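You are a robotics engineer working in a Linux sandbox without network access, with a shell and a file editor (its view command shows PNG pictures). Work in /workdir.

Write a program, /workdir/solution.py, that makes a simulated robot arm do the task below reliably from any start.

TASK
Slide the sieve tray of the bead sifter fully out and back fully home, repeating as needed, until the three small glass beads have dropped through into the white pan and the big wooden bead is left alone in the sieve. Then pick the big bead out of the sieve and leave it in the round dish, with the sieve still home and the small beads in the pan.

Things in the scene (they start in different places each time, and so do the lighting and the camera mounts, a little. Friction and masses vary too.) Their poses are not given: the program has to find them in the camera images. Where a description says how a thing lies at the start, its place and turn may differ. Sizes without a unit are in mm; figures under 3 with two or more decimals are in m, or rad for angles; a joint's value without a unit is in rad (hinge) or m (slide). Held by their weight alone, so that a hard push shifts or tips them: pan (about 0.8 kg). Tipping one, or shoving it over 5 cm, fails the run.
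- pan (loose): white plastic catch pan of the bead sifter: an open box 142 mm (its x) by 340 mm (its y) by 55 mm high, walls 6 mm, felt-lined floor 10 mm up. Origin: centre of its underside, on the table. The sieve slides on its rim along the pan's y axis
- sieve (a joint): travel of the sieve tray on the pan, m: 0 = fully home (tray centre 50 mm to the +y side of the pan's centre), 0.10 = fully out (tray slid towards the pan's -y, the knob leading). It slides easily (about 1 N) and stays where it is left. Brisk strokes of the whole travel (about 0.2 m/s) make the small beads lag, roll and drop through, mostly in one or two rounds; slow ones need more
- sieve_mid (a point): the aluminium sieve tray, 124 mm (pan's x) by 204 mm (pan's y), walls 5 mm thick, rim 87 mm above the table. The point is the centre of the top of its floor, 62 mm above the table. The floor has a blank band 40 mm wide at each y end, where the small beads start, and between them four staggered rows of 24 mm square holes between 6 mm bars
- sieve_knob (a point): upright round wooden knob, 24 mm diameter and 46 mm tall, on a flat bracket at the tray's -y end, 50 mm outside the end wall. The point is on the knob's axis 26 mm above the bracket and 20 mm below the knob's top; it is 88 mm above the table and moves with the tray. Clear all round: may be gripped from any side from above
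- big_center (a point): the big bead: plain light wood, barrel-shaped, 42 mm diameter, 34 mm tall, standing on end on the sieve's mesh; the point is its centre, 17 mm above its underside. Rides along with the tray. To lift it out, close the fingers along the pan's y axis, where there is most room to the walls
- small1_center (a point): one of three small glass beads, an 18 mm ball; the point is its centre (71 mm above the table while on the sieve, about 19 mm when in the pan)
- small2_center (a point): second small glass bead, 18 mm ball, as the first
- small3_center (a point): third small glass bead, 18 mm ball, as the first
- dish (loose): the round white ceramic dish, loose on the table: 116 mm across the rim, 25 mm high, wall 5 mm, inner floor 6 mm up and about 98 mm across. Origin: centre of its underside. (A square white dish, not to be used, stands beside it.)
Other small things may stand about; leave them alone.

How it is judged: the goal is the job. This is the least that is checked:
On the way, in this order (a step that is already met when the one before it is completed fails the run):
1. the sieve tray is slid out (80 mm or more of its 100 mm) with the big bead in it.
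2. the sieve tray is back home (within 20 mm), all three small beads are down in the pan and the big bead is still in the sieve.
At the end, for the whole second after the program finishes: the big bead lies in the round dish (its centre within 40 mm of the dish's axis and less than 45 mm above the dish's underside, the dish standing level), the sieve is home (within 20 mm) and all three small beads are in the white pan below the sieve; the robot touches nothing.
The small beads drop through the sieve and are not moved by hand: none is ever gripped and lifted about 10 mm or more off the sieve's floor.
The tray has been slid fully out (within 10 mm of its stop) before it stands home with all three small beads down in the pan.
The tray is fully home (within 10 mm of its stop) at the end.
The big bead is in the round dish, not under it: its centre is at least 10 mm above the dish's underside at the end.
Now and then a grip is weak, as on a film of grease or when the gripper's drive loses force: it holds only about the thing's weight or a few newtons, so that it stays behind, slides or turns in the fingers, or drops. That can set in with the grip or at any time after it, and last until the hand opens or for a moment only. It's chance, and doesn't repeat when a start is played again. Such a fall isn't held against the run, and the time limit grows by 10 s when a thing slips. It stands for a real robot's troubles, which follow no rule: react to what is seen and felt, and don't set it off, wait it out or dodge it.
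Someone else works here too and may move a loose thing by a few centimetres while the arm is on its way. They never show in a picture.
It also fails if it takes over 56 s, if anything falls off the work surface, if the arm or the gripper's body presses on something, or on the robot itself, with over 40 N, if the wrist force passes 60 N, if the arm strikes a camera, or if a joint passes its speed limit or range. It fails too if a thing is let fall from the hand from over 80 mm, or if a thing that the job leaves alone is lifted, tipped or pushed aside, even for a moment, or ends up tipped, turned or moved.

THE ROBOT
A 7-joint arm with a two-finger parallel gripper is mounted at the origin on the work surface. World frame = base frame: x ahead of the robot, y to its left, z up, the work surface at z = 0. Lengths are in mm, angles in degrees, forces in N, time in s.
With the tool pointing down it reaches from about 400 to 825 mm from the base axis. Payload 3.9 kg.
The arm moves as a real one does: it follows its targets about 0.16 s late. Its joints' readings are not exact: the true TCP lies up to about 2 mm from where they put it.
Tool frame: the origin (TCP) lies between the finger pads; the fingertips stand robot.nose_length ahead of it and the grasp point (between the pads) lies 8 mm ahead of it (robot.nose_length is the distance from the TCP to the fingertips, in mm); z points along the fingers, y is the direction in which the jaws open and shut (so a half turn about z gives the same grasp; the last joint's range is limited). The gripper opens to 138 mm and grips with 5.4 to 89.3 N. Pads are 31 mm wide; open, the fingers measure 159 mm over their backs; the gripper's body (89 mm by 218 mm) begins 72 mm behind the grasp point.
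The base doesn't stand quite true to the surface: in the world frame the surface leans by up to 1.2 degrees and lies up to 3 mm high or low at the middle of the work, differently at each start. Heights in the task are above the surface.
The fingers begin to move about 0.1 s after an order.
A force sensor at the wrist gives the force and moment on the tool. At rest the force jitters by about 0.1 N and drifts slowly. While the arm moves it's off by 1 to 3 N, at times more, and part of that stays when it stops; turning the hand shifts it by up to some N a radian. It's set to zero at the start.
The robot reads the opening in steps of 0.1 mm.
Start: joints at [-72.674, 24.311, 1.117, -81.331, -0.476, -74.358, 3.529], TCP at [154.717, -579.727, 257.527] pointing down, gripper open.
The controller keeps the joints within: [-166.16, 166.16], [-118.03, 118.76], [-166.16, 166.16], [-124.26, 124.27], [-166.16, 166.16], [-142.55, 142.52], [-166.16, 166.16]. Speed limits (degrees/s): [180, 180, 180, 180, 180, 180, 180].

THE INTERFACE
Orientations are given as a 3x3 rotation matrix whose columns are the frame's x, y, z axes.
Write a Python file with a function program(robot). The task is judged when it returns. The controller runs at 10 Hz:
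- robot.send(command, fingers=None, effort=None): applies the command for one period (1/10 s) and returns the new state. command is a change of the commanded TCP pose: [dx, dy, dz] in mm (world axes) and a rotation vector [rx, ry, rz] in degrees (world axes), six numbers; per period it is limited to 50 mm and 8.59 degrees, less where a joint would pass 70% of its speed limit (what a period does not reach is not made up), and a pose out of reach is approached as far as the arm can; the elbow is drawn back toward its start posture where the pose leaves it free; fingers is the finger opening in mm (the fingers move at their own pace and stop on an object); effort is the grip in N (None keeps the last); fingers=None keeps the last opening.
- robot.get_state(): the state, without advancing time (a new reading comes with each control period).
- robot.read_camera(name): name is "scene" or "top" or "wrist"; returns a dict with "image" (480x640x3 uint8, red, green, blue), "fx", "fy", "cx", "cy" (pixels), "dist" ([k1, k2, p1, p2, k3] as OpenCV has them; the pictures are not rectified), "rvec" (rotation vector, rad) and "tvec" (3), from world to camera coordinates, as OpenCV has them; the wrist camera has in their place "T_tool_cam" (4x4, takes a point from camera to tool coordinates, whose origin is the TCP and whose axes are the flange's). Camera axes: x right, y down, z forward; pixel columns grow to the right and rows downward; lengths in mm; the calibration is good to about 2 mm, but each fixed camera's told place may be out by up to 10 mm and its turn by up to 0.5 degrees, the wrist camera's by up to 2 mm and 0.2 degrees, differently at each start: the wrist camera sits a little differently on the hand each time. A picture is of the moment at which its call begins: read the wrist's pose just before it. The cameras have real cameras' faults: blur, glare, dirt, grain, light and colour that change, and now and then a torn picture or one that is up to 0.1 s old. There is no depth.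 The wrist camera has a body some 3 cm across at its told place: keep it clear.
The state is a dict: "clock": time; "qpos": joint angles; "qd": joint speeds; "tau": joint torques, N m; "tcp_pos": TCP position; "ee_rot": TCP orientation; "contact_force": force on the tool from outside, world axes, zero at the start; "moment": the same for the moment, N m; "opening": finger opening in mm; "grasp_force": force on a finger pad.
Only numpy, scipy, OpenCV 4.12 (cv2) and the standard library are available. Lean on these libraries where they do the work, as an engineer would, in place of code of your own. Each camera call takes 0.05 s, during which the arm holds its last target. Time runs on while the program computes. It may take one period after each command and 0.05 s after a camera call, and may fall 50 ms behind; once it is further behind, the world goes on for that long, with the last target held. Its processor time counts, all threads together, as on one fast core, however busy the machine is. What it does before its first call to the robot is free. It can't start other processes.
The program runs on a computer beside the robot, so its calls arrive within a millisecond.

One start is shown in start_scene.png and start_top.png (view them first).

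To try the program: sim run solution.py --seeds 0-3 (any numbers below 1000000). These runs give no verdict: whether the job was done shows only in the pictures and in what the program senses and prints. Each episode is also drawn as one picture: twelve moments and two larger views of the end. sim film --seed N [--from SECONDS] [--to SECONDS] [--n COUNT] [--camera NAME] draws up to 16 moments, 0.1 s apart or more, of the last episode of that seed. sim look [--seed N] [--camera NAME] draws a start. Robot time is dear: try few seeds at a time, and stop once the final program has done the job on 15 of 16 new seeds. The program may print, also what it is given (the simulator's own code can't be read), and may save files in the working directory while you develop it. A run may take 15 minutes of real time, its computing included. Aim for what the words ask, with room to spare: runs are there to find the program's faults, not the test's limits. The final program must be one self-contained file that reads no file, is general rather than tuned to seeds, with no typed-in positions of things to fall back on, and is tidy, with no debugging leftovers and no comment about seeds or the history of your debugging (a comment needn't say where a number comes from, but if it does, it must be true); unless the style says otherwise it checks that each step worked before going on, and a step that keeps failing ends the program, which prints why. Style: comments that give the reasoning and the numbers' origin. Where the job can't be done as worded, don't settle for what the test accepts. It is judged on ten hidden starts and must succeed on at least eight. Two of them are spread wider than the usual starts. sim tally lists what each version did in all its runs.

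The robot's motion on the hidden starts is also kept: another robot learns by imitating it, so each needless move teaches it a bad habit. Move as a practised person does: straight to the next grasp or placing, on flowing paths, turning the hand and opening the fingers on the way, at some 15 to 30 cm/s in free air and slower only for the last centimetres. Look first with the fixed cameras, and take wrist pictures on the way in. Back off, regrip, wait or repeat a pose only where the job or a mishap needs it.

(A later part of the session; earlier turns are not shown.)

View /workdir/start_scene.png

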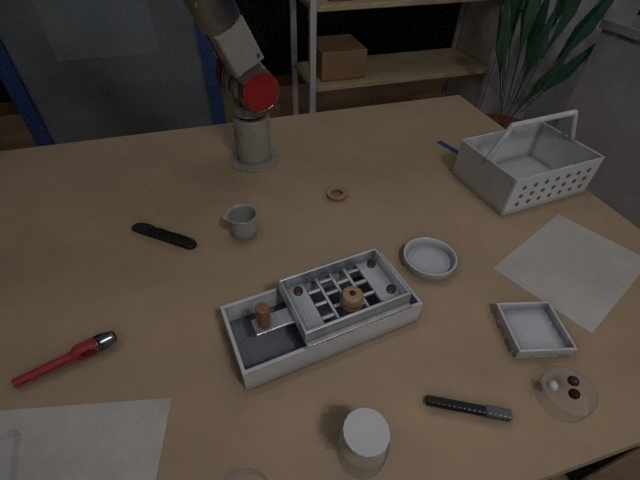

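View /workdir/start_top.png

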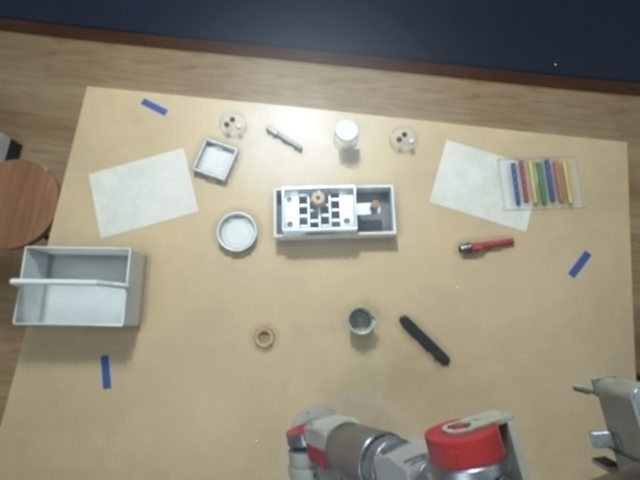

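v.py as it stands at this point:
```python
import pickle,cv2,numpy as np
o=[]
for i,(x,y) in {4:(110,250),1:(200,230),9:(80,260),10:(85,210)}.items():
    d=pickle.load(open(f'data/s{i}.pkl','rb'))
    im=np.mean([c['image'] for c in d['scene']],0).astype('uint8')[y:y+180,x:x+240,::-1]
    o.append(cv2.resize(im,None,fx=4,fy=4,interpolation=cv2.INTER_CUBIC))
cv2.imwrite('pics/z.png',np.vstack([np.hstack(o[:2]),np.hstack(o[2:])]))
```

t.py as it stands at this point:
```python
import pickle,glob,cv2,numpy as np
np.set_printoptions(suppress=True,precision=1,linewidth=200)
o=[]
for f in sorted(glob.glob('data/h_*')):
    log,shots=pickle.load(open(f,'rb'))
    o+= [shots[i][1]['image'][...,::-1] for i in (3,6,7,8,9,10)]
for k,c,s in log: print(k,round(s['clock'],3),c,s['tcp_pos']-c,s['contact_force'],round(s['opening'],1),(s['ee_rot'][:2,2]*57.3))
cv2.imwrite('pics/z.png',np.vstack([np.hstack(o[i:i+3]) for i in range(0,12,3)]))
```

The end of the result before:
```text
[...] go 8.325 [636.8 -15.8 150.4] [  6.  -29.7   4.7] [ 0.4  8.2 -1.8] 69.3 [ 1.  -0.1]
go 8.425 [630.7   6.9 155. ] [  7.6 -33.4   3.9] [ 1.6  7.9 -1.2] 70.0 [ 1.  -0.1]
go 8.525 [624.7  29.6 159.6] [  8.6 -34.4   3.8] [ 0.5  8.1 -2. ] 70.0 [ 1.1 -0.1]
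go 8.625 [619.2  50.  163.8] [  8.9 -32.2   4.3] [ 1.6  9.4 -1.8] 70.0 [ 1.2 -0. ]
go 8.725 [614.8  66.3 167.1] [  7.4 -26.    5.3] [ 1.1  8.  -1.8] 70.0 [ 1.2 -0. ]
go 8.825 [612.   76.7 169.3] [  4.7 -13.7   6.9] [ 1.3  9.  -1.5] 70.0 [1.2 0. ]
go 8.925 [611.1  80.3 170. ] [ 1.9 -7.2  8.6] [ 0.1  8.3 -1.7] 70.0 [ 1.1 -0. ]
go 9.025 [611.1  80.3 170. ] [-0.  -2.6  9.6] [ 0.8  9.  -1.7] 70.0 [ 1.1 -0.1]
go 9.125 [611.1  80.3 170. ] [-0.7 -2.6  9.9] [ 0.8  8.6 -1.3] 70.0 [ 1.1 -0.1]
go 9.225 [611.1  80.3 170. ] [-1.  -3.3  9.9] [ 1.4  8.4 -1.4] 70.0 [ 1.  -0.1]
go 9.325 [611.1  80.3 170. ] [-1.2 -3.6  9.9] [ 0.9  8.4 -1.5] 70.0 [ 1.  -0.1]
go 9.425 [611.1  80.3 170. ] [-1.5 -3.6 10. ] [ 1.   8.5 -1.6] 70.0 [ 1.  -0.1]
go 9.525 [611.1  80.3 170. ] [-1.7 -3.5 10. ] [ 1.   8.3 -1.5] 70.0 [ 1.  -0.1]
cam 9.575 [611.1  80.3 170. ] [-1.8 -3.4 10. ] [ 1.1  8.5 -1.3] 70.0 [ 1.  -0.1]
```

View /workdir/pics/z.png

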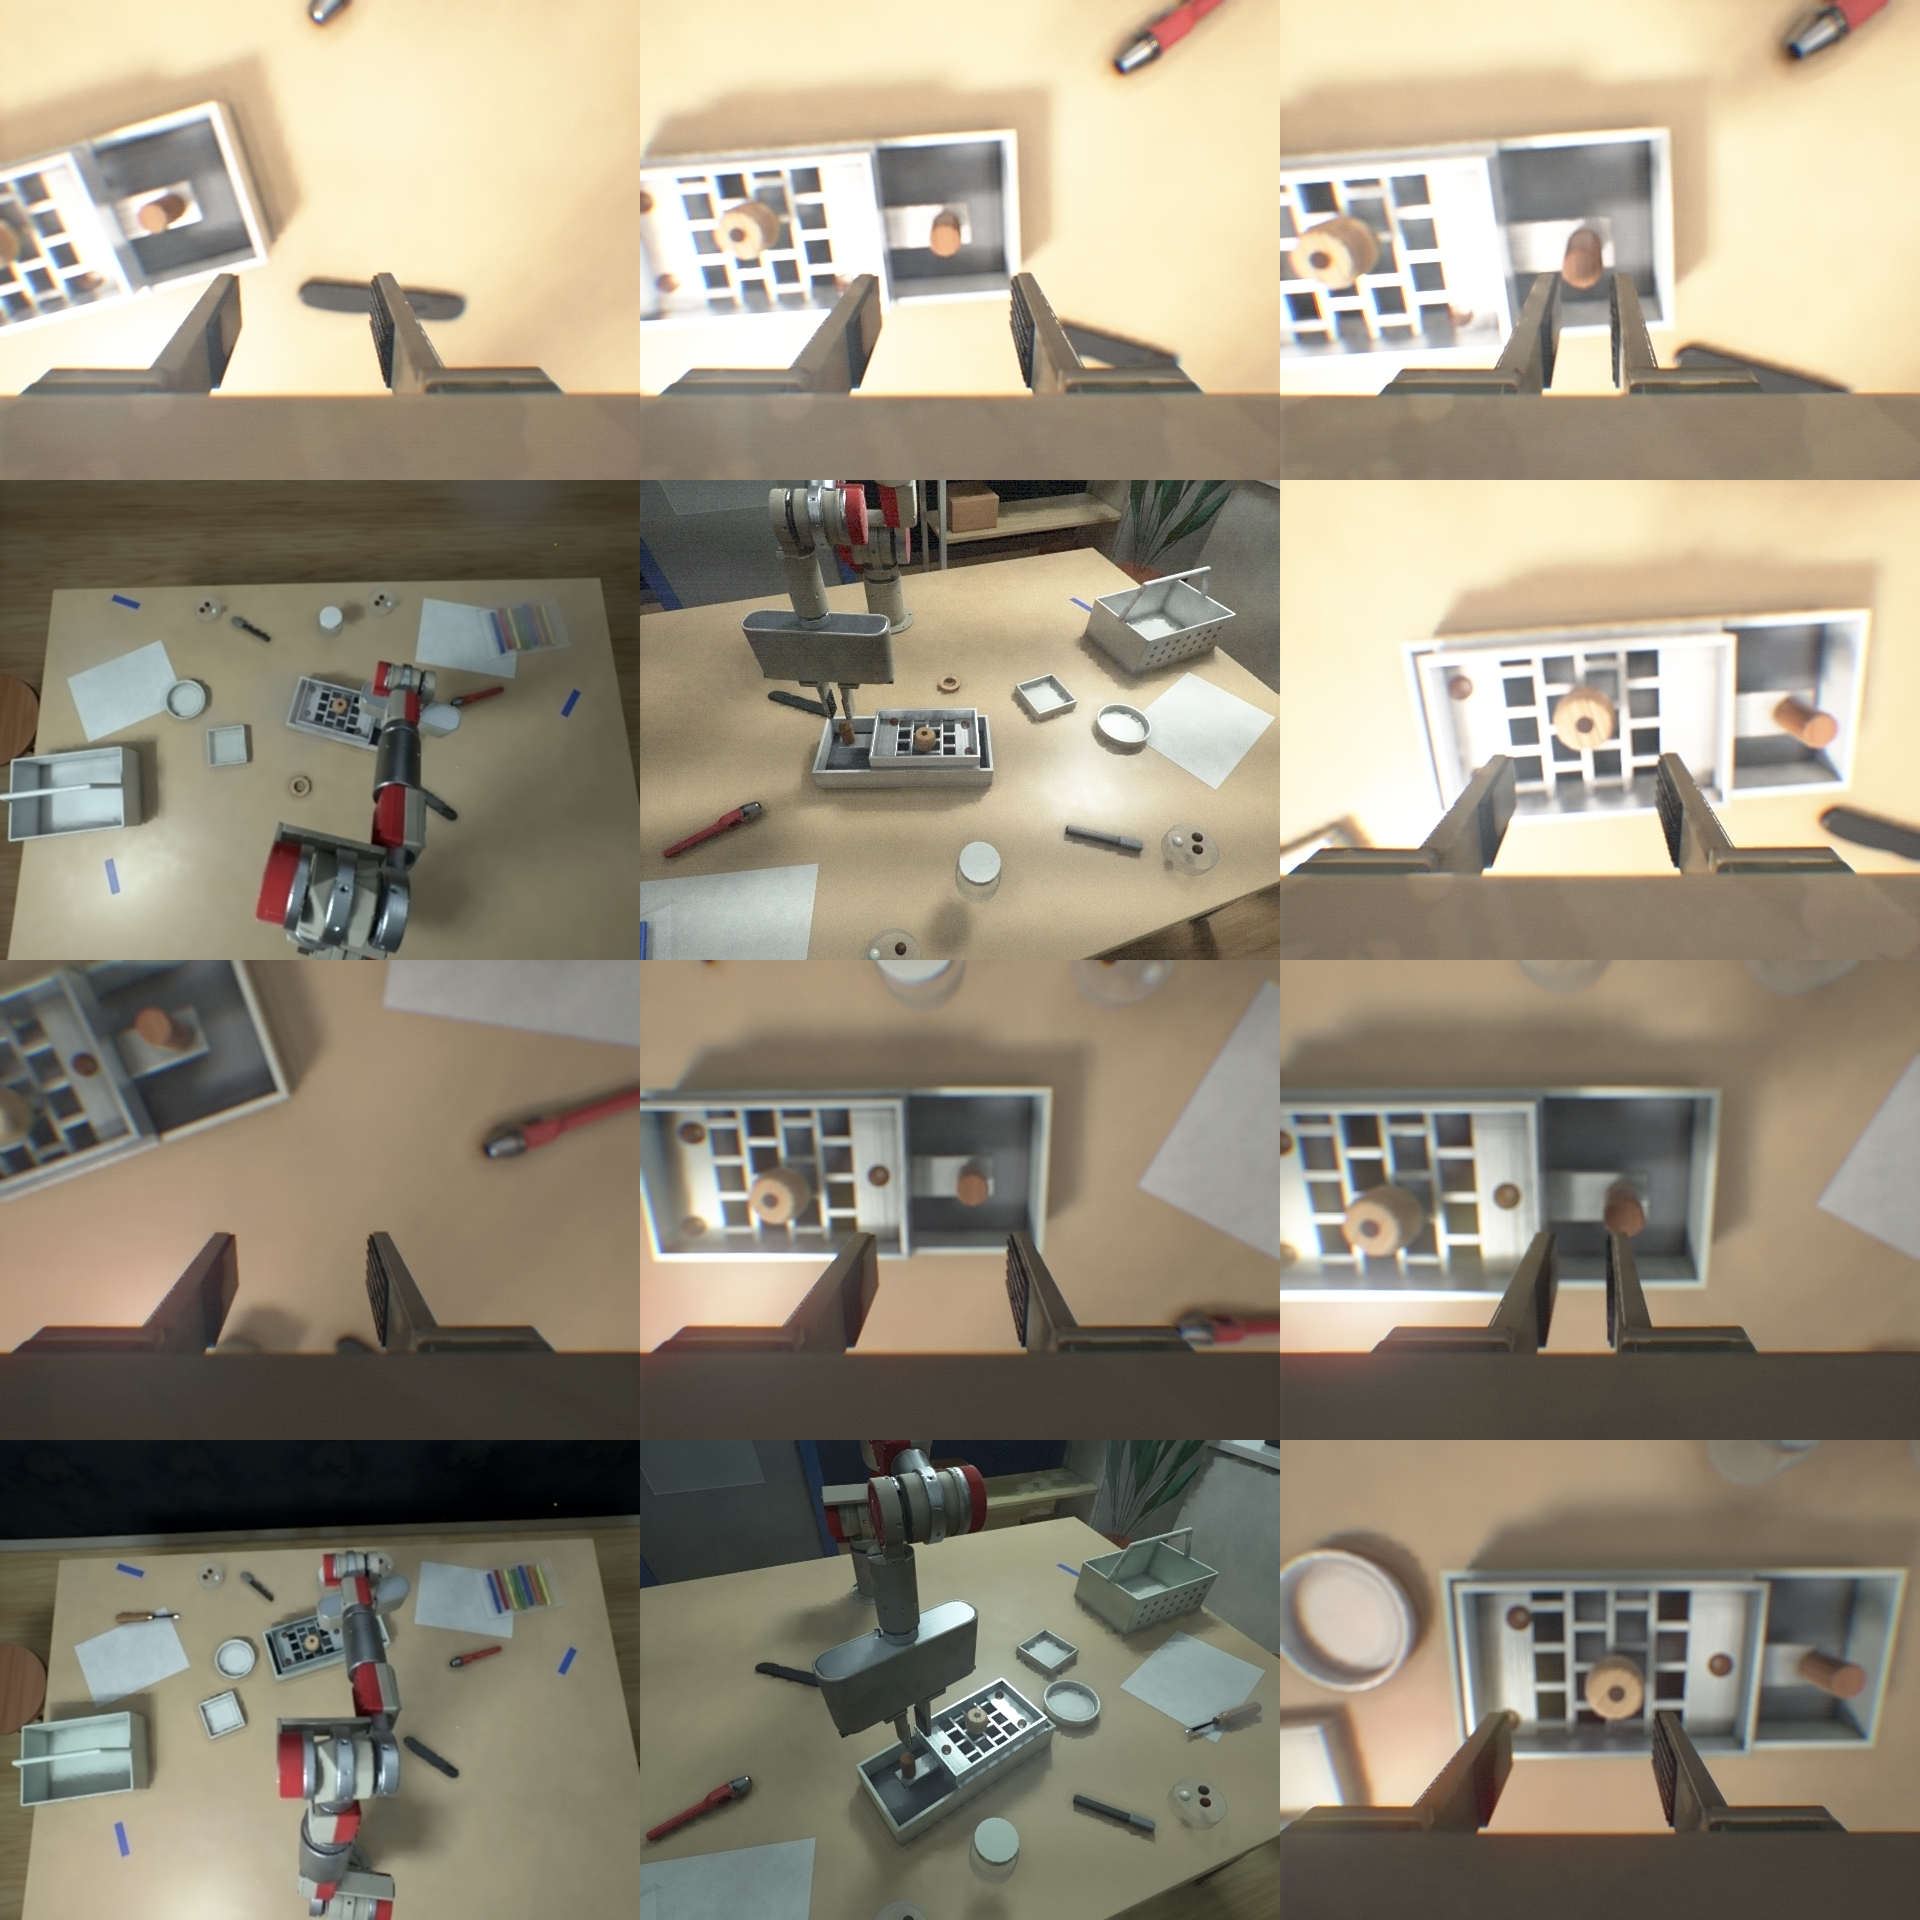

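```bash
cd /workdir; cat > p1.py <<'E'
"""Sift the small beads through the sieve, then put the big bead in the round dish.

1. Find the sifter in the fixed cameras and refine it with the wrist camera on the way in.
2. Hold the knob and stroke out and home until no camera shows a small bead in the tray.
3. Lift the big bead out, set it down in the dish, and check the result while rising.

The jaws close along the pan's y axis throughout. The pads then push the knob instead of
dragging it by friction, and the hand is already turned the right way for the big bead.

Units: mm, s, N, rad. Sizes are the task sheet's unless a comment says otherwise.
"""
from dataclasses import dataclass, field, replace

import cv2
import numpy as np
from scipy.ndimage import maximum_filter
from scipy.optimize import least_squares
from scipy.spatial.transform import Rotation

cv2.setNumThreads(1)  # All threads' time is charged, so more of them gain nothing.

UP = np.array([0.0, 0.0, 1.0])
TRAVEL = 100.0
TRAY_HOME_Y = 50.0                  # tray centre in the pan's frame when home
TRAY_IN = np.array([57.0, 97.0])    # inner half sizes: 124 x 204 less 5 mm walls
TRAY_OUT = TRAY_IN + 5
PAN_FLOOR_Z, PAN_RIM_Z, TRAY_FLOOR_Z, TRAY_RIM_Z = 10.0, 55.0, 62.0, 87.0
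KNOB_Y = -152.0                     # from the tray centre: 102 to the wall and 50 beyond
KNOB_DIAMETER = 24.0
BIG_RADIUS, BIG_HALF_HEIGHT, SMALL_RADIUS = 21.0, 17.0, 9.0
DISH_RIM_RADIUS, DISH_RIM_Z, DISH_FLOOR_Z = 55.5, 25.0, 6.0  # radius: middle of the wall
GRASP_AHEAD = 8.0                   # grasp point ahead of the TCP
WORK_CENTRE, WORK_SPAN = np.array([560.0, 0.0, 0.0]), (300, 560)  # the reach, ahead of the base


class Failure(Exception):
    """A step that kept failing; the text says why."""


def rot_z(angle):
    return Rotation.from_rotvec(angle * UP).as_matrix()


def plane_grid(half_x, half_y, step, z):
    """Points of a level grid centred on the origin, indexed [x, y]."""
    x, y = (np.arange(-round(h / step), round(h / step) + 1) * step for h in (half_x, half_y))
    return np.stack(np.broadcast_arrays(x[:, None], y, z), -1).astype(np.float32)


# ---------------------------------------------------------------- pictures

class View:
    """One picture with its geometry. `shift` corrects the camera's told place."""

    def __init__(self, shot, state, shift=0.0):
        self.state = state
        self.focal = np.array([shot["fx"], shot["fy"]])
        self.centre = np.array([shot["cx"], shot["cy"]])
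        self.dist = [float(k) for k in shot["dist"]]
        self.on_wrist = "T_tool_cam" in shot
        if self.on_wrist:
            mount = np.asarray(shot["T_tool_cam"])
            self.axes = state["ee_rot"] @ mount[:3, :3]
            self.eye = state["tcp_pos"] + state["ee_rot"] @ mount[:3, 3]
        else:
            self.axes = cv2.Rodrigues(np.asarray(shot["rvec"], float))[0].T
            self.eye = shift - self.axes @ np.asarray(shot["tvec"], float)
        # In logarithms, exposure and white balance are mere offsets, which contrasts cancel.
        # The blur and the added 12 grey levels keep the grain in dark parts down.
        smooth = cv2.GaussianBlur(shot["image"].astype(np.float32), (0, 0), 1.2 if self.on_wrist else 0.6)
        log = cv2.log(smooth + 12)
        self.grey = cv2.transform(log, np.float32([[0.3, 0.4, 0.3]]))
        self.warm = cv2.transform(log, np.float32([[1, 0, -1]]))  # red over blue
        self.clear = self._not_behind_hand()

    def project(self, points):
        """World points to pixels. cv2.projectPoints always adds Jacobians, too slow for whole
        grids; the tangential terms, left out here, amount to under half a pixel."""
        q = (np.reshape(points, (-1, 3)) - self.eye).astype(np.float32) @ self.axes.astype(np.float32)
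        x, y = q[:, :2].T / np.maximum(q[:, 2], 1)
        r2 = np.minimum(x * x + y * y, 1.3)  # the polynomial only holds inside the picture
        k1, k2, _, _, k3 = self.dist
        gain = 1 + r2 * (k1 + r2 * (k2 + r2 * k3))
        pixels = np.stack([x * gain, y * gain], -1) * self.focal + self.centre
        return pixels.reshape(np.shape(points)[:-1] + (2,))

    def sample(self, points, *images):
        """Each image's values at the world points, then whether the points are in sight."""
        pixels = self.project(points).astype(np.float32)
        shape = pixels.shape[:-1]
        pixels = pixels.reshape(shape[0], -1, 2)
        values = [cv2.remap(image, pixels, None, cv2.INTER_LINEAR,
                            borderMode=cv2.BORDER_REPLICATE).reshape(shape) for image in images]
        return *values, cv2.remap(self.clear, pixels, None, cv2.INTER_NEAREST).reshape(shape) > 0

    def _not_behind_hand(self):
        """Mask without the gripper, taken as boxes in the tool frame with about 2 mm to spare.
        The finger carriages' size is estimated from wrist pictures."""
        jaw = self.state["opening"] / 2
        boxes = [((-45, 45), (-110, 110), (-150, -63))]
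        for side in (-1, 1):
            boxes.append(((-17, 17), (side * (jaw - 1.5), side * (jaw + 12)), (-64, 20)))
            boxes.append(((-24, 24), (side * jaw, side * (jaw + 62)), (-64, -52)))
        mask = np.ones(self.grey.shape, np.uint8)
        for box in boxes:
            corners = np.stack(np.meshgrid(*box), -1).reshape(-1, 3)
            pixels = self.project(self.state["tcp_pos"] + corners @ self.state["ee_rot"].T)
            cv2.fillConvexPoly(mask, cv2.convexHull(np.round(pixels).astype(np.int32)), 0)
        return mask


# ---------------------------------------------------------------- sifter and dish

@dataclass
class Pose:
    """Where a thing stands. `support` is the share of its outline that a picture confirmed."""
    origin: np.ndarray
    yaw: float = 0.0
    slide: float = 0.0
    lean: np.ndarray = field(default_factory=lambda: np.zeros(2))
    support: float = 0.0

    @property
    def axes(self):
        return Rotation.from_euler("zxy", [self.yaw, *self.lean]).as_matrix()

    def to_world(self, points):
        return self.origin + np.asarray(points) @ self.axes.T

    def tray_to_world(self, points):
        return self.to_world(np.asarray(points) + [0, TRAY_HOME_Y - self.slide, 0])

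    def world_to_tray(self, points):
        return (points - self.origin) @ self.axes - [0, TRAY_HOME_Y - self.slide, 0]


def sight_line_at(points, eye, z):
    """The x, y at which the lines from the points to the eye pass the height z."""
    share = (z - points[..., 2:]) / (eye[2] - points[..., 2:])
    return (points + share * (eye - points))[..., :2]


class Outline:
    """A thing as points along its rims and bars. These are 5 to 6 mm wide and face the
    ceiling, so they show as bright ridges in nearly any light."""

    FLANK = 6.0     # a ridge is compared with what lies one bar's width to each side
    CLEAR = 0.12    # log contrast of a clear ridge; more, as from glints, earns little more

    def __init__(self, points, across, on_tray, has_yaw):
        self.points, self.across = np.array(points, float), np.array(across, float)
        self.on_tray = np.array(on_tray, bool)
        self.has_yaw = has_yaw

    def at(self, slide):
        return self.points + np.outer(self.on_tray, [0, TRAY_HOME_Y - slide, 0])

    def search(self, view, guess, span, step, turns=(0.0,), slides=None):
        """Best pose on a grid of shifts (+-span), turns and slides about the guess."""
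        reach = int(np.ceil(np.linalg.norm(self.at(0)[:, :2], axis=1).max() / step)) + 1
        nx, ny = (round(s / step) for s in span)
        ridges = {}
        for z in np.unique(self.points[:, 2]):
            grid = plane_grid((nx + reach) * step, (ny + reach) * step, step, z)
            plan, seen = view.sample(guess.to_world(grid), view.grey)
            for k in range(8):  # ridge directions, 22.5 degrees apart
                dx, dy = self.FLANK / step * np.array([np.cos(k * np.pi / 8), np.sin(k * np.pi / 8)])
                left, right = (cv2.warpAffine(plan, np.float32([[1, 0, s * dy], [0, 1, s * dx]]), plan.shape[::-1],
                                              borderMode=cv2.BORDER_REPLICATE) for s in (-1, 1))
                ridges[z, k] = (np.tanh((plan - left) / self.CLEAR) + np.tanh((plan - right) / self.CLEAR)) * seen
        best_score, best = -np.inf, None
        for turn in turns:
            turned = rot_z(turn)
            directions = np.round((np.arctan2(self.across[:, 1], self.across[:, 0]) + turn) * 8 / np.pi) % 8
            for slide in (guess.slide,) if slides is None else slides:
                cells = np.round((self.at(slide) @ turned.T)[:, :2] / step).astype(int) + reach
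                votes = np.zeros((2 * nx + 1, 2 * ny + 1), np.float32)
                for (i, j), z, k in zip(cells.tolist(), self.points[:, 2].tolist(), directions.tolist()):
                    votes += ridges[z, k][i:i + 2 * nx + 1, j:j + 2 * ny + 1]
                _, score, _, (j, i) = cv2.minMaxLoc(votes)
                if score > best_score:
                    best_score, best = score, ([(i - nx) * step, (j - ny) * step, 0], turn, slide)
        shift, turn, slide = best
        self.last=best_score/len(self.points)/2 #DBG
        return replace(guess, origin=guess.to_world(shift), yaw=guess.yaw + turn, slide=slide)

    def _unhidden(self, view, pose):
        """Which points the tray's own walls leave in sight."""
        if not self.on_tray.any():
            return np.ones(len(self.points), bool)
        points = self.at(pose.slide) - [0, TRAY_HOME_Y - pose.slide, 0]
        at_rim = np.abs(sight_line_at(points, pose.world_to_tray(view.eye), TRAY_RIM_Z))
        beside_tray = (np.abs(points[:, 1]) > TRAY_OUT[1]) & (at_rim > TRAY_OUT + 3).any(1)
        return np.where(self.on_tray, (points[:, 2] == TRAY_RIM_Z) | (at_rim < TRAY_IN - 3).all(1), beside_tray)

    def refine(self, view, start):
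        """Fit the pose to the ridges that lie within 6 mm of where `start` puts them."""
        offsets = np.arange(-12, 12.1, 0.5)
        flank = round(self.FLANK / 0.5)
        local = self.at(start.slide)
        profile, seen = view.sample(start.to_world(local[:, None] + offsets[:, None] * self.across[:, None]), view.grey)
        # The peak is sought in plain brightness: logarithms push it away from the darker flank.
        profile = cv2.blur(np.exp(profile - profile.max(1, keepdims=True)), (7, 1))
        ridge = profile[:, flank:-flank] - (profile[:, :-2 * flank] + profile[:, 2 * flank:]) / 2
        peak = ridge.argmax(1)
        seen = seen.all(1) & self._unhidden(view, start)
        found = seen & (ridge.max(1) > 0.025) & (peak > 0) & (peak < ridge.shape[1] - 1)
        if found.sum() < 10:
            return replace(start, support=0.0)
        across = self.across[found]
        hits = local[found] + offsets[peak[found] + flank, None] * across
        pixels = view.project(start.to_world(hits))
        # Normals are scaled so that a pixel error along them reads as mm across the ridge.
        along = view.project(start.to_world(hits + np.cross(across, UP))) - pixels
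        normal = along[:, ::-1] * [1, -1]
        normal /= np.sum(normal * (view.project(start.to_world(hits + across)) - pixels), 1, keepdims=True)

        def moved(d):
            return Pose(start.origin + d[:3], start.yaw + d[3], start.slide + d[4], start.lean + d[5:])

        def errors(d):
            pose = moved(d)
            return np.sum(normal * (view.project(pose.to_world(self.at(pose.slide)[found])) - pixels), 1)

        # How far x, y, z, yaw, slide and lean may move for the cost of one 1 mm miss. Only the
        # sifter, seen from close by, shows its height and lean. The problem is all but linear.
        close = view.on_wrist and self.has_yaw
        spread = np.array([20, 20, 2 if close else 0.05, 0.2 if self.has_yaw else 1e-3, 10,
                           *[0.006 if close else 1e-4] * 2])
        miss = errors(np.zeros(7))
        probes = np.array([1, 1, 1, 0.005, 1, 0.005, 0.005])
        slope = np.stack([errors(d) - miss for d in np.diag(probes)], 1) / probes * spread
        matrix, rest = np.vstack([slope, np.eye(7)]), np.r_[miss, np.zeros(7)]
        fit = least_squares(lambda u: matrix @ u + rest, np.zeros(7), lambda u: matrix,
                            loss="soft_l1", f_scale=0.7, max_nfev=20)
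        # Less than a third of the outline in sight is too little to count as full support.
        support = np.sum(np.abs(fit.fun[:-7]) < 1.8) / max(seen.sum(), len(seen) / 3)
        return replace(moved(fit.x * spread), support=support)

    def locate(self, view, guess, span, step=2.0, turns=(0.0,), slides=None):
        return self.refine(view, self.refine(view, self.search(view, guess, span, step, turns, slides)))


def sifter_outline():
    points, across, on_tray = [], [], []

    def line(a, b, z, tray):
        a, b = np.array([*a, z]), np.array([*b, z])
        length = np.linalg.norm(b - a)
        count = max(2, round(length / 14))
        points.extend(a + np.outer((np.arange(count) + 0.5) / count, b - a))
        across.extend([np.cross(b - a, UP) / length] * count)
        on_tray.extend([tray] * count)

    for (x, y), z, tray in (((68, 167), PAN_RIM_Z, False), (TRAY_IN + 2.5, TRAY_RIM_Z, True)):
        for side in (-1, 1):  # the middles of the walls
            line((side * x, -y), (side * x, y), z, tray)
            line((-x, side * y), (x, side * y), z, tray)
    for y in (-30, 0, 30):  # the bars between the four rows of holes
        line((-TRAY_IN[0], y), (TRAY_IN[0], y), TRAY_FLOOR_Z, True)
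    #CROSS
    return Outline(points, across, on_tray, has_yaw=True)


def dish_outline():
    angles = np.linspace(0, 2 * np.pi, 48, endpoint=False)
    radial = np.stack([np.cos(angles), np.sin(angles), 0 * angles], 1)
    return Outline(DISH_RIM_RADIUS * radial + DISH_RIM_Z * UP, radial, [False] * 48, has_yaw=False)


SIFTER, DISH = sifter_outline(), dish_outline()
E
cat > t.py <<'E'
from p1 import *
import pickle,time,glob
np.set_printoptions(suppress=True,precision=1,linewidth=200)
def f(p): return f"{p.origin} yaw {np.degrees(p.yaw):.1f} s {p.slide:.1f} lean {np.degrees(p.lean)} sup {p.support:.2f}"
o=[]
for i in range(12):
    d=pickle.load(open(f'data/s{i}.pkl','rb'))
    for n in('top','scene'):
        t=time.time();v=View(d[n][0],d['state'])
        p=SIFTER.locate(v,Pose(WORK_CENTRE),WORK_SPAN,4,np.radians(np.arange(-180,180,3)));t1=time.time()
        q=DISH.locate(v,Pose(WORK_CENTRE),WORK_SPAN,3)
        print(i,n,f(p),round(SIFTER.last,2),round(t1-t,2),'|',q.origin,round(q.support,2),round(DISH.last,2),round(time.time()-t1,2))
        if n=='scene': o.append(v.sample(p.tray_to_world(plane_grid(70,110,.5,62)),v.grey)[0])
for fn in sorted(glob.glob('data/h_*')):
    log,shots=pickle.load(open(fn,'rb'))
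    p0=SIFTER.locate(View(*shots[0][1:]),Pose(WORK_CENTRE),WORK_SPAN,4,np.radians(np.arange(-180,180,3)))
    for n,c,s in shots:
        t=time.time();v=View(c,s);p=SIFTER.locate(v,p0,(60,60),3,np.radians(np.arange(-12,13,2)));print(n,f(p),round(SIFTER.last,2),round(time.time()-t,3))
    o.append(v.sample(p.tray_to_world(plane_grid(70,110,.5,62)),v.grey)[0])
o.append(np.median(o,0));o.append(o[-1])
o=[cv2.normalize(np.exp(x),None,0,255,cv2.NORM_MINMAX) for x in o]
cv2.imwrite('pics/z.png',np.vstack([np.hstack(o[i:i+4]) for i in range(0,16,4)]))
from scipy.signal import find_peaks
for y in(-45,-15,15,45):
    pr=cv2.blur(o[-1][:,220+2*y-14:220+2*y+14].mean(1),(1,9)).ravel();print(y,find_peaks(pr,prominence=15)[0]/2-70)
o=[]
for i in(7,9,10):
    v=View(*shots[i][1:]);im=shots[i][1]['image'][...,::-1].copy();im[cv2.Canny(v.clear*255,50,100)>0]=(0,255,0);o.append(im)
cv2.imwrite('pics/z2.png',np.hstack(o))
E
OPENBLAS_NUM_THREADS=1 python3 t.py
```

View /workdir/pics/z.png

View /workdir/pics/z2.png

```text
0 top [521.8 -56.9   0. ] yaw -17.1 s 9.1 lean [ 0. -0.] sup 0.96 0.47 0.18 | [591.3 419.9  -0. ] 1.0 0.44 0.02
0 scene [503.8 -57.7   0. ] yaw -16.3 s 7.2 lean [0. 0.] sup 0.60 0.29 0.16 | [565.8 430.5   0. ] 0.77 0.43 0.02
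1 top [624.8  29.6  -0. ] yaw 15.2 s 4.0 lean [0. 0.] sup 0.90 0.49 0.18 | [581.5 296.3  -0. ] 0.94 0.66 0.02
1 scene [642.3  13.4  -0. ] yaw 15.5 s 5.1 lean [-0. -0.] sup 0.94 0.43 0.16 | [597.9 277.7  -0. ] 1.0 0.69 0.02
2 top [571.9   2.    0. ] yaw -14.5 s 6.3 lean [ 0. -0.] sup 0.82 0.35 0.16 | [481.7 265.2  -0. ] 1.0 0.63 0.01
2 scene [582.7  94.4  -0. ] yaw 166.9 s 3.6 lean [0. 0.] sup 0.48 0.29 0.16 | [467.9 269.6  -0. ] 0.98 0.71 0.01
3 top [569.6 -13.3   0. ] yaw 2.9 s 0.6 lean [ 0. -0.] sup 0.89 0.47 0.17 | [501.5 392.6  -0. ] 0.98 0.5 0.02
3 scene [572.3  -5.2  -0. ] yaw 3.2 s 2.7 lean [ 0. -0.] sup 0.59 0.43 0.17 | [504.  394.4  -0. ] 0.44 0.51 0.02
4 top [ 633.2 -124.2   -0. ] yaw -14.7 s 5.6 lean [0. 0.] sup 0.86 0.51 0.16 | [567.4 219.3  -0. ] 0.98 0.66 0.02
4 scene [ 630.  -129.2    0.1] yaw -14.4 s 4.8 lean [-0.  0.] sup 0.68 0.47 0.17 | [559.7 220.6   0. ] 1.0 0.63 0.02
5 top [501.2 -64.6  -0. ] yaw -8.1 s 1.5 lean [0. 0.] sup 0.82 0.56 0.16 | [616.4 292.5  -0. ] 0.98 0.56 0.02
5 scene [506.7 -69.1   0. ] yaw -6.8 s 1.2 lean [0. 0.] sup 0.90 0.46 0.18 | [613.5 293.4  -0. ] 1.0 0.63 0.02
6 top [445.4   4.3   0. ] yaw -4.2 s -0.1 lean [-0.  0.] sup 0.74 0.46 0.17 | [678.3 208.2  -0. ] 1.0 0.65 0.02
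6 scene [446.4   8.4   0. ] yaw -4.0 s 0.9 lean [0. 0.] sup 0.74 0.4 0.17 | [682.7 212.2   0. ] 1.0 0.79 0.02
7 top [561.2  71.2   0. ] yaw -9.4 s 3.8 lean [ 0. -0.] sup 0.97 0.5 0.17 | [609.2 382.3   0. ] 1.0 0.52 0.02
7 scene [550.9  78.1   0. ] yaw -9.0 s 2.3 lean [0. 0.] sup 0.80 0.36 0.17 | [596.5 395.6   0. ] 0.94 0.65 0.02
8 top [593.7  99.7   0. ] yaw 9.8 s 0.1 lean [ 0. -0.] sup 0.72 0.47 0.17 | [542.8 390.2  -0. ] 0.98 0.78 0.02
8 scene [605.4 112.6  -0. ] yaw -170.5 s -0.4 lean [-0. -0.] sup 0.53 0.36 0.17 | [556.6 386.7  -0. ] 0.58 0.6 0.02
9 top [ 649.9 -175.     0. ] yaw 9.4 s 7.1 lean [-0. -0.] sup 0.95 0.31 0.17 | [495.9 295.5  -0. ] 1.0 0.59 0.02
9 scene [ 642.7 -209.2   -0. ] yaw 9.1 s 2.4 lean [ 0. -0.] sup 0.53 0.37 0.19 | [480.2 295.6  -0. ] 1.0 0.7 0.02
10 top [ 537.6 -167.5   -0. ] yaw -12.4 s 6.1 lean [0. 0.] sup 0.97 0.56 0.18 | [577.8 359.2  -0. ] 1.0 0.64 0.02
10 scene [ 542.  -162.1   -0. ] yaw -12.1 s 5.0 lean [0. 0.] sup 0.90 0.37 0.18 | [577.9 369.7   0. ] 1.0 0.71 0.02
11 top [507.7  43.   -0. ] yaw -15.9 s 2.0 lean [-0. -0.] sup 0.95 0.49 0.18 | [543.4 370.9  -0. ] 0.94 0.55 0.02
11 scene [517.3  35.8  -0. ] yaw -16.4 s 2.8 lean [-0. -0.] sup 0.88 0.37 0.18 | [554.5 361.4  -0. ] 0.58 0.68 0.02
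top [521.8 -56.9   0. ] yaw -17.1 s 9.1 lean [ 0. -0.] sup 0.96 0.78 0.022
scene [504.  -57.5   0.1] yaw -16.4 s 7.5 lean [0. 0.] sup 0.54 0.6 0.024
wrist [514.1 -59.2   0. ] yaw -16.7 s 7.7 lean [-0.  0.] sup 0.40 0.13 0.023
wrist [514.4 -58.6   1.9] yaw -16.9 s 8.7 lean [ 0.5 -0.1] sup 0.75 0.23 0.025
wrist [514.6 -58.9   6.4] yaw -16.7 s 11.2 lean [ 0.4 -0.1] sup 0.88 0.3 0.025
wrist [515.5 -57.3   6.2] yaw -16.7 s 12.5 lean [ 0.3 -0.1] sup 0.90 0.35 0.025
wrist [515.7 -57.4   6.3] yaw -16.7 s 12.5 lean [ 0.2 -0. ] sup 0.92 0.36 0.025
wrist [515.6 -57.8   6.1] yaw -16.6 s 12.4 lean [ 0.3 -0. ] sup 0.71 0.27 0.026
top [521.6 -56.8   0. ] yaw -17.2 s 9.2 lean [ 0. -0.] sup 0.84 0.54 0.023
scene [504.5 -56.6   0. ] yaw -16.3 s 8.6 lean [0. 0.] sup 0.64 0.56 0.025
wrist [515.5 -57.6   0.2] yaw -16.6 s 9.8 lean [-0.1  0.2] sup 0.95 0.43 0.026
top [624.8  29.7  -0. ] yaw 15.2 s 4.1 lean [0. 0.] sup 0.91 0.71 0.023
scene [642.3  13.4  -0. ] yaw 15.5 s 5.1 lean [-0.  0.] sup 0.94 0.6 0.022
wrist [636.4  15.7  -0. ] yaw 15.2 s 4.1 lean [0. 0.] sup 0.26 0.1 0.02
wrist [635.9  17.   -4.6] yaw 15.4 s 2.1 lean [0.2 0.4] sup 0.90 0.35 0.023
wrist [635.2  17.3  -4.2] yaw 15.4 s 3.1 lean [0.1 0.5] sup 0.95 0.54 0.026
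wrist [635.5  17.6  -1.4] yaw 15.3 s 4.8 lean [-0.2  0.3] sup 0.98 0.41 0.028
wrist [635.8  17.3  -2. ] yaw 15.4 s 4.3 lean [-0.2  0.3] sup 0.96 0.43 0.025
wrist [635.8  17.5  -1.8] yaw 15.3 s 4.7 lean [-0.2  0.2] sup 0.94 0.34 0.027
top [625.3  28.6  -0. ] yaw 15.3 s 3.0 lean [0. 0.] sup 0.78 0.5 0.025
scene [642.1  13.4  -0. ] yaw 15.5 s 5.2 lean [-0.  0.] sup 0.92 0.5 0.024
wrist [635.6  18.5  -3.3] yaw 15.3 s 5.3 lean [-0.7  0.2] sup 0.96 0.41 0.025
-45 [-30.    0.   30.5  43.   57.5]
-15 [-44.5 -30.  -14.5  16.   44.5]
15 [-44.  -29.5 -15.5   0.   31.   46. ]
45 [-44.5 -14.5  15.   44.5]
[ WARN:0@5.846] global loadsave.cpp:1063 imwrite_ Unsupported depth image for selected encoder is fallbacked to CV_8U.
```

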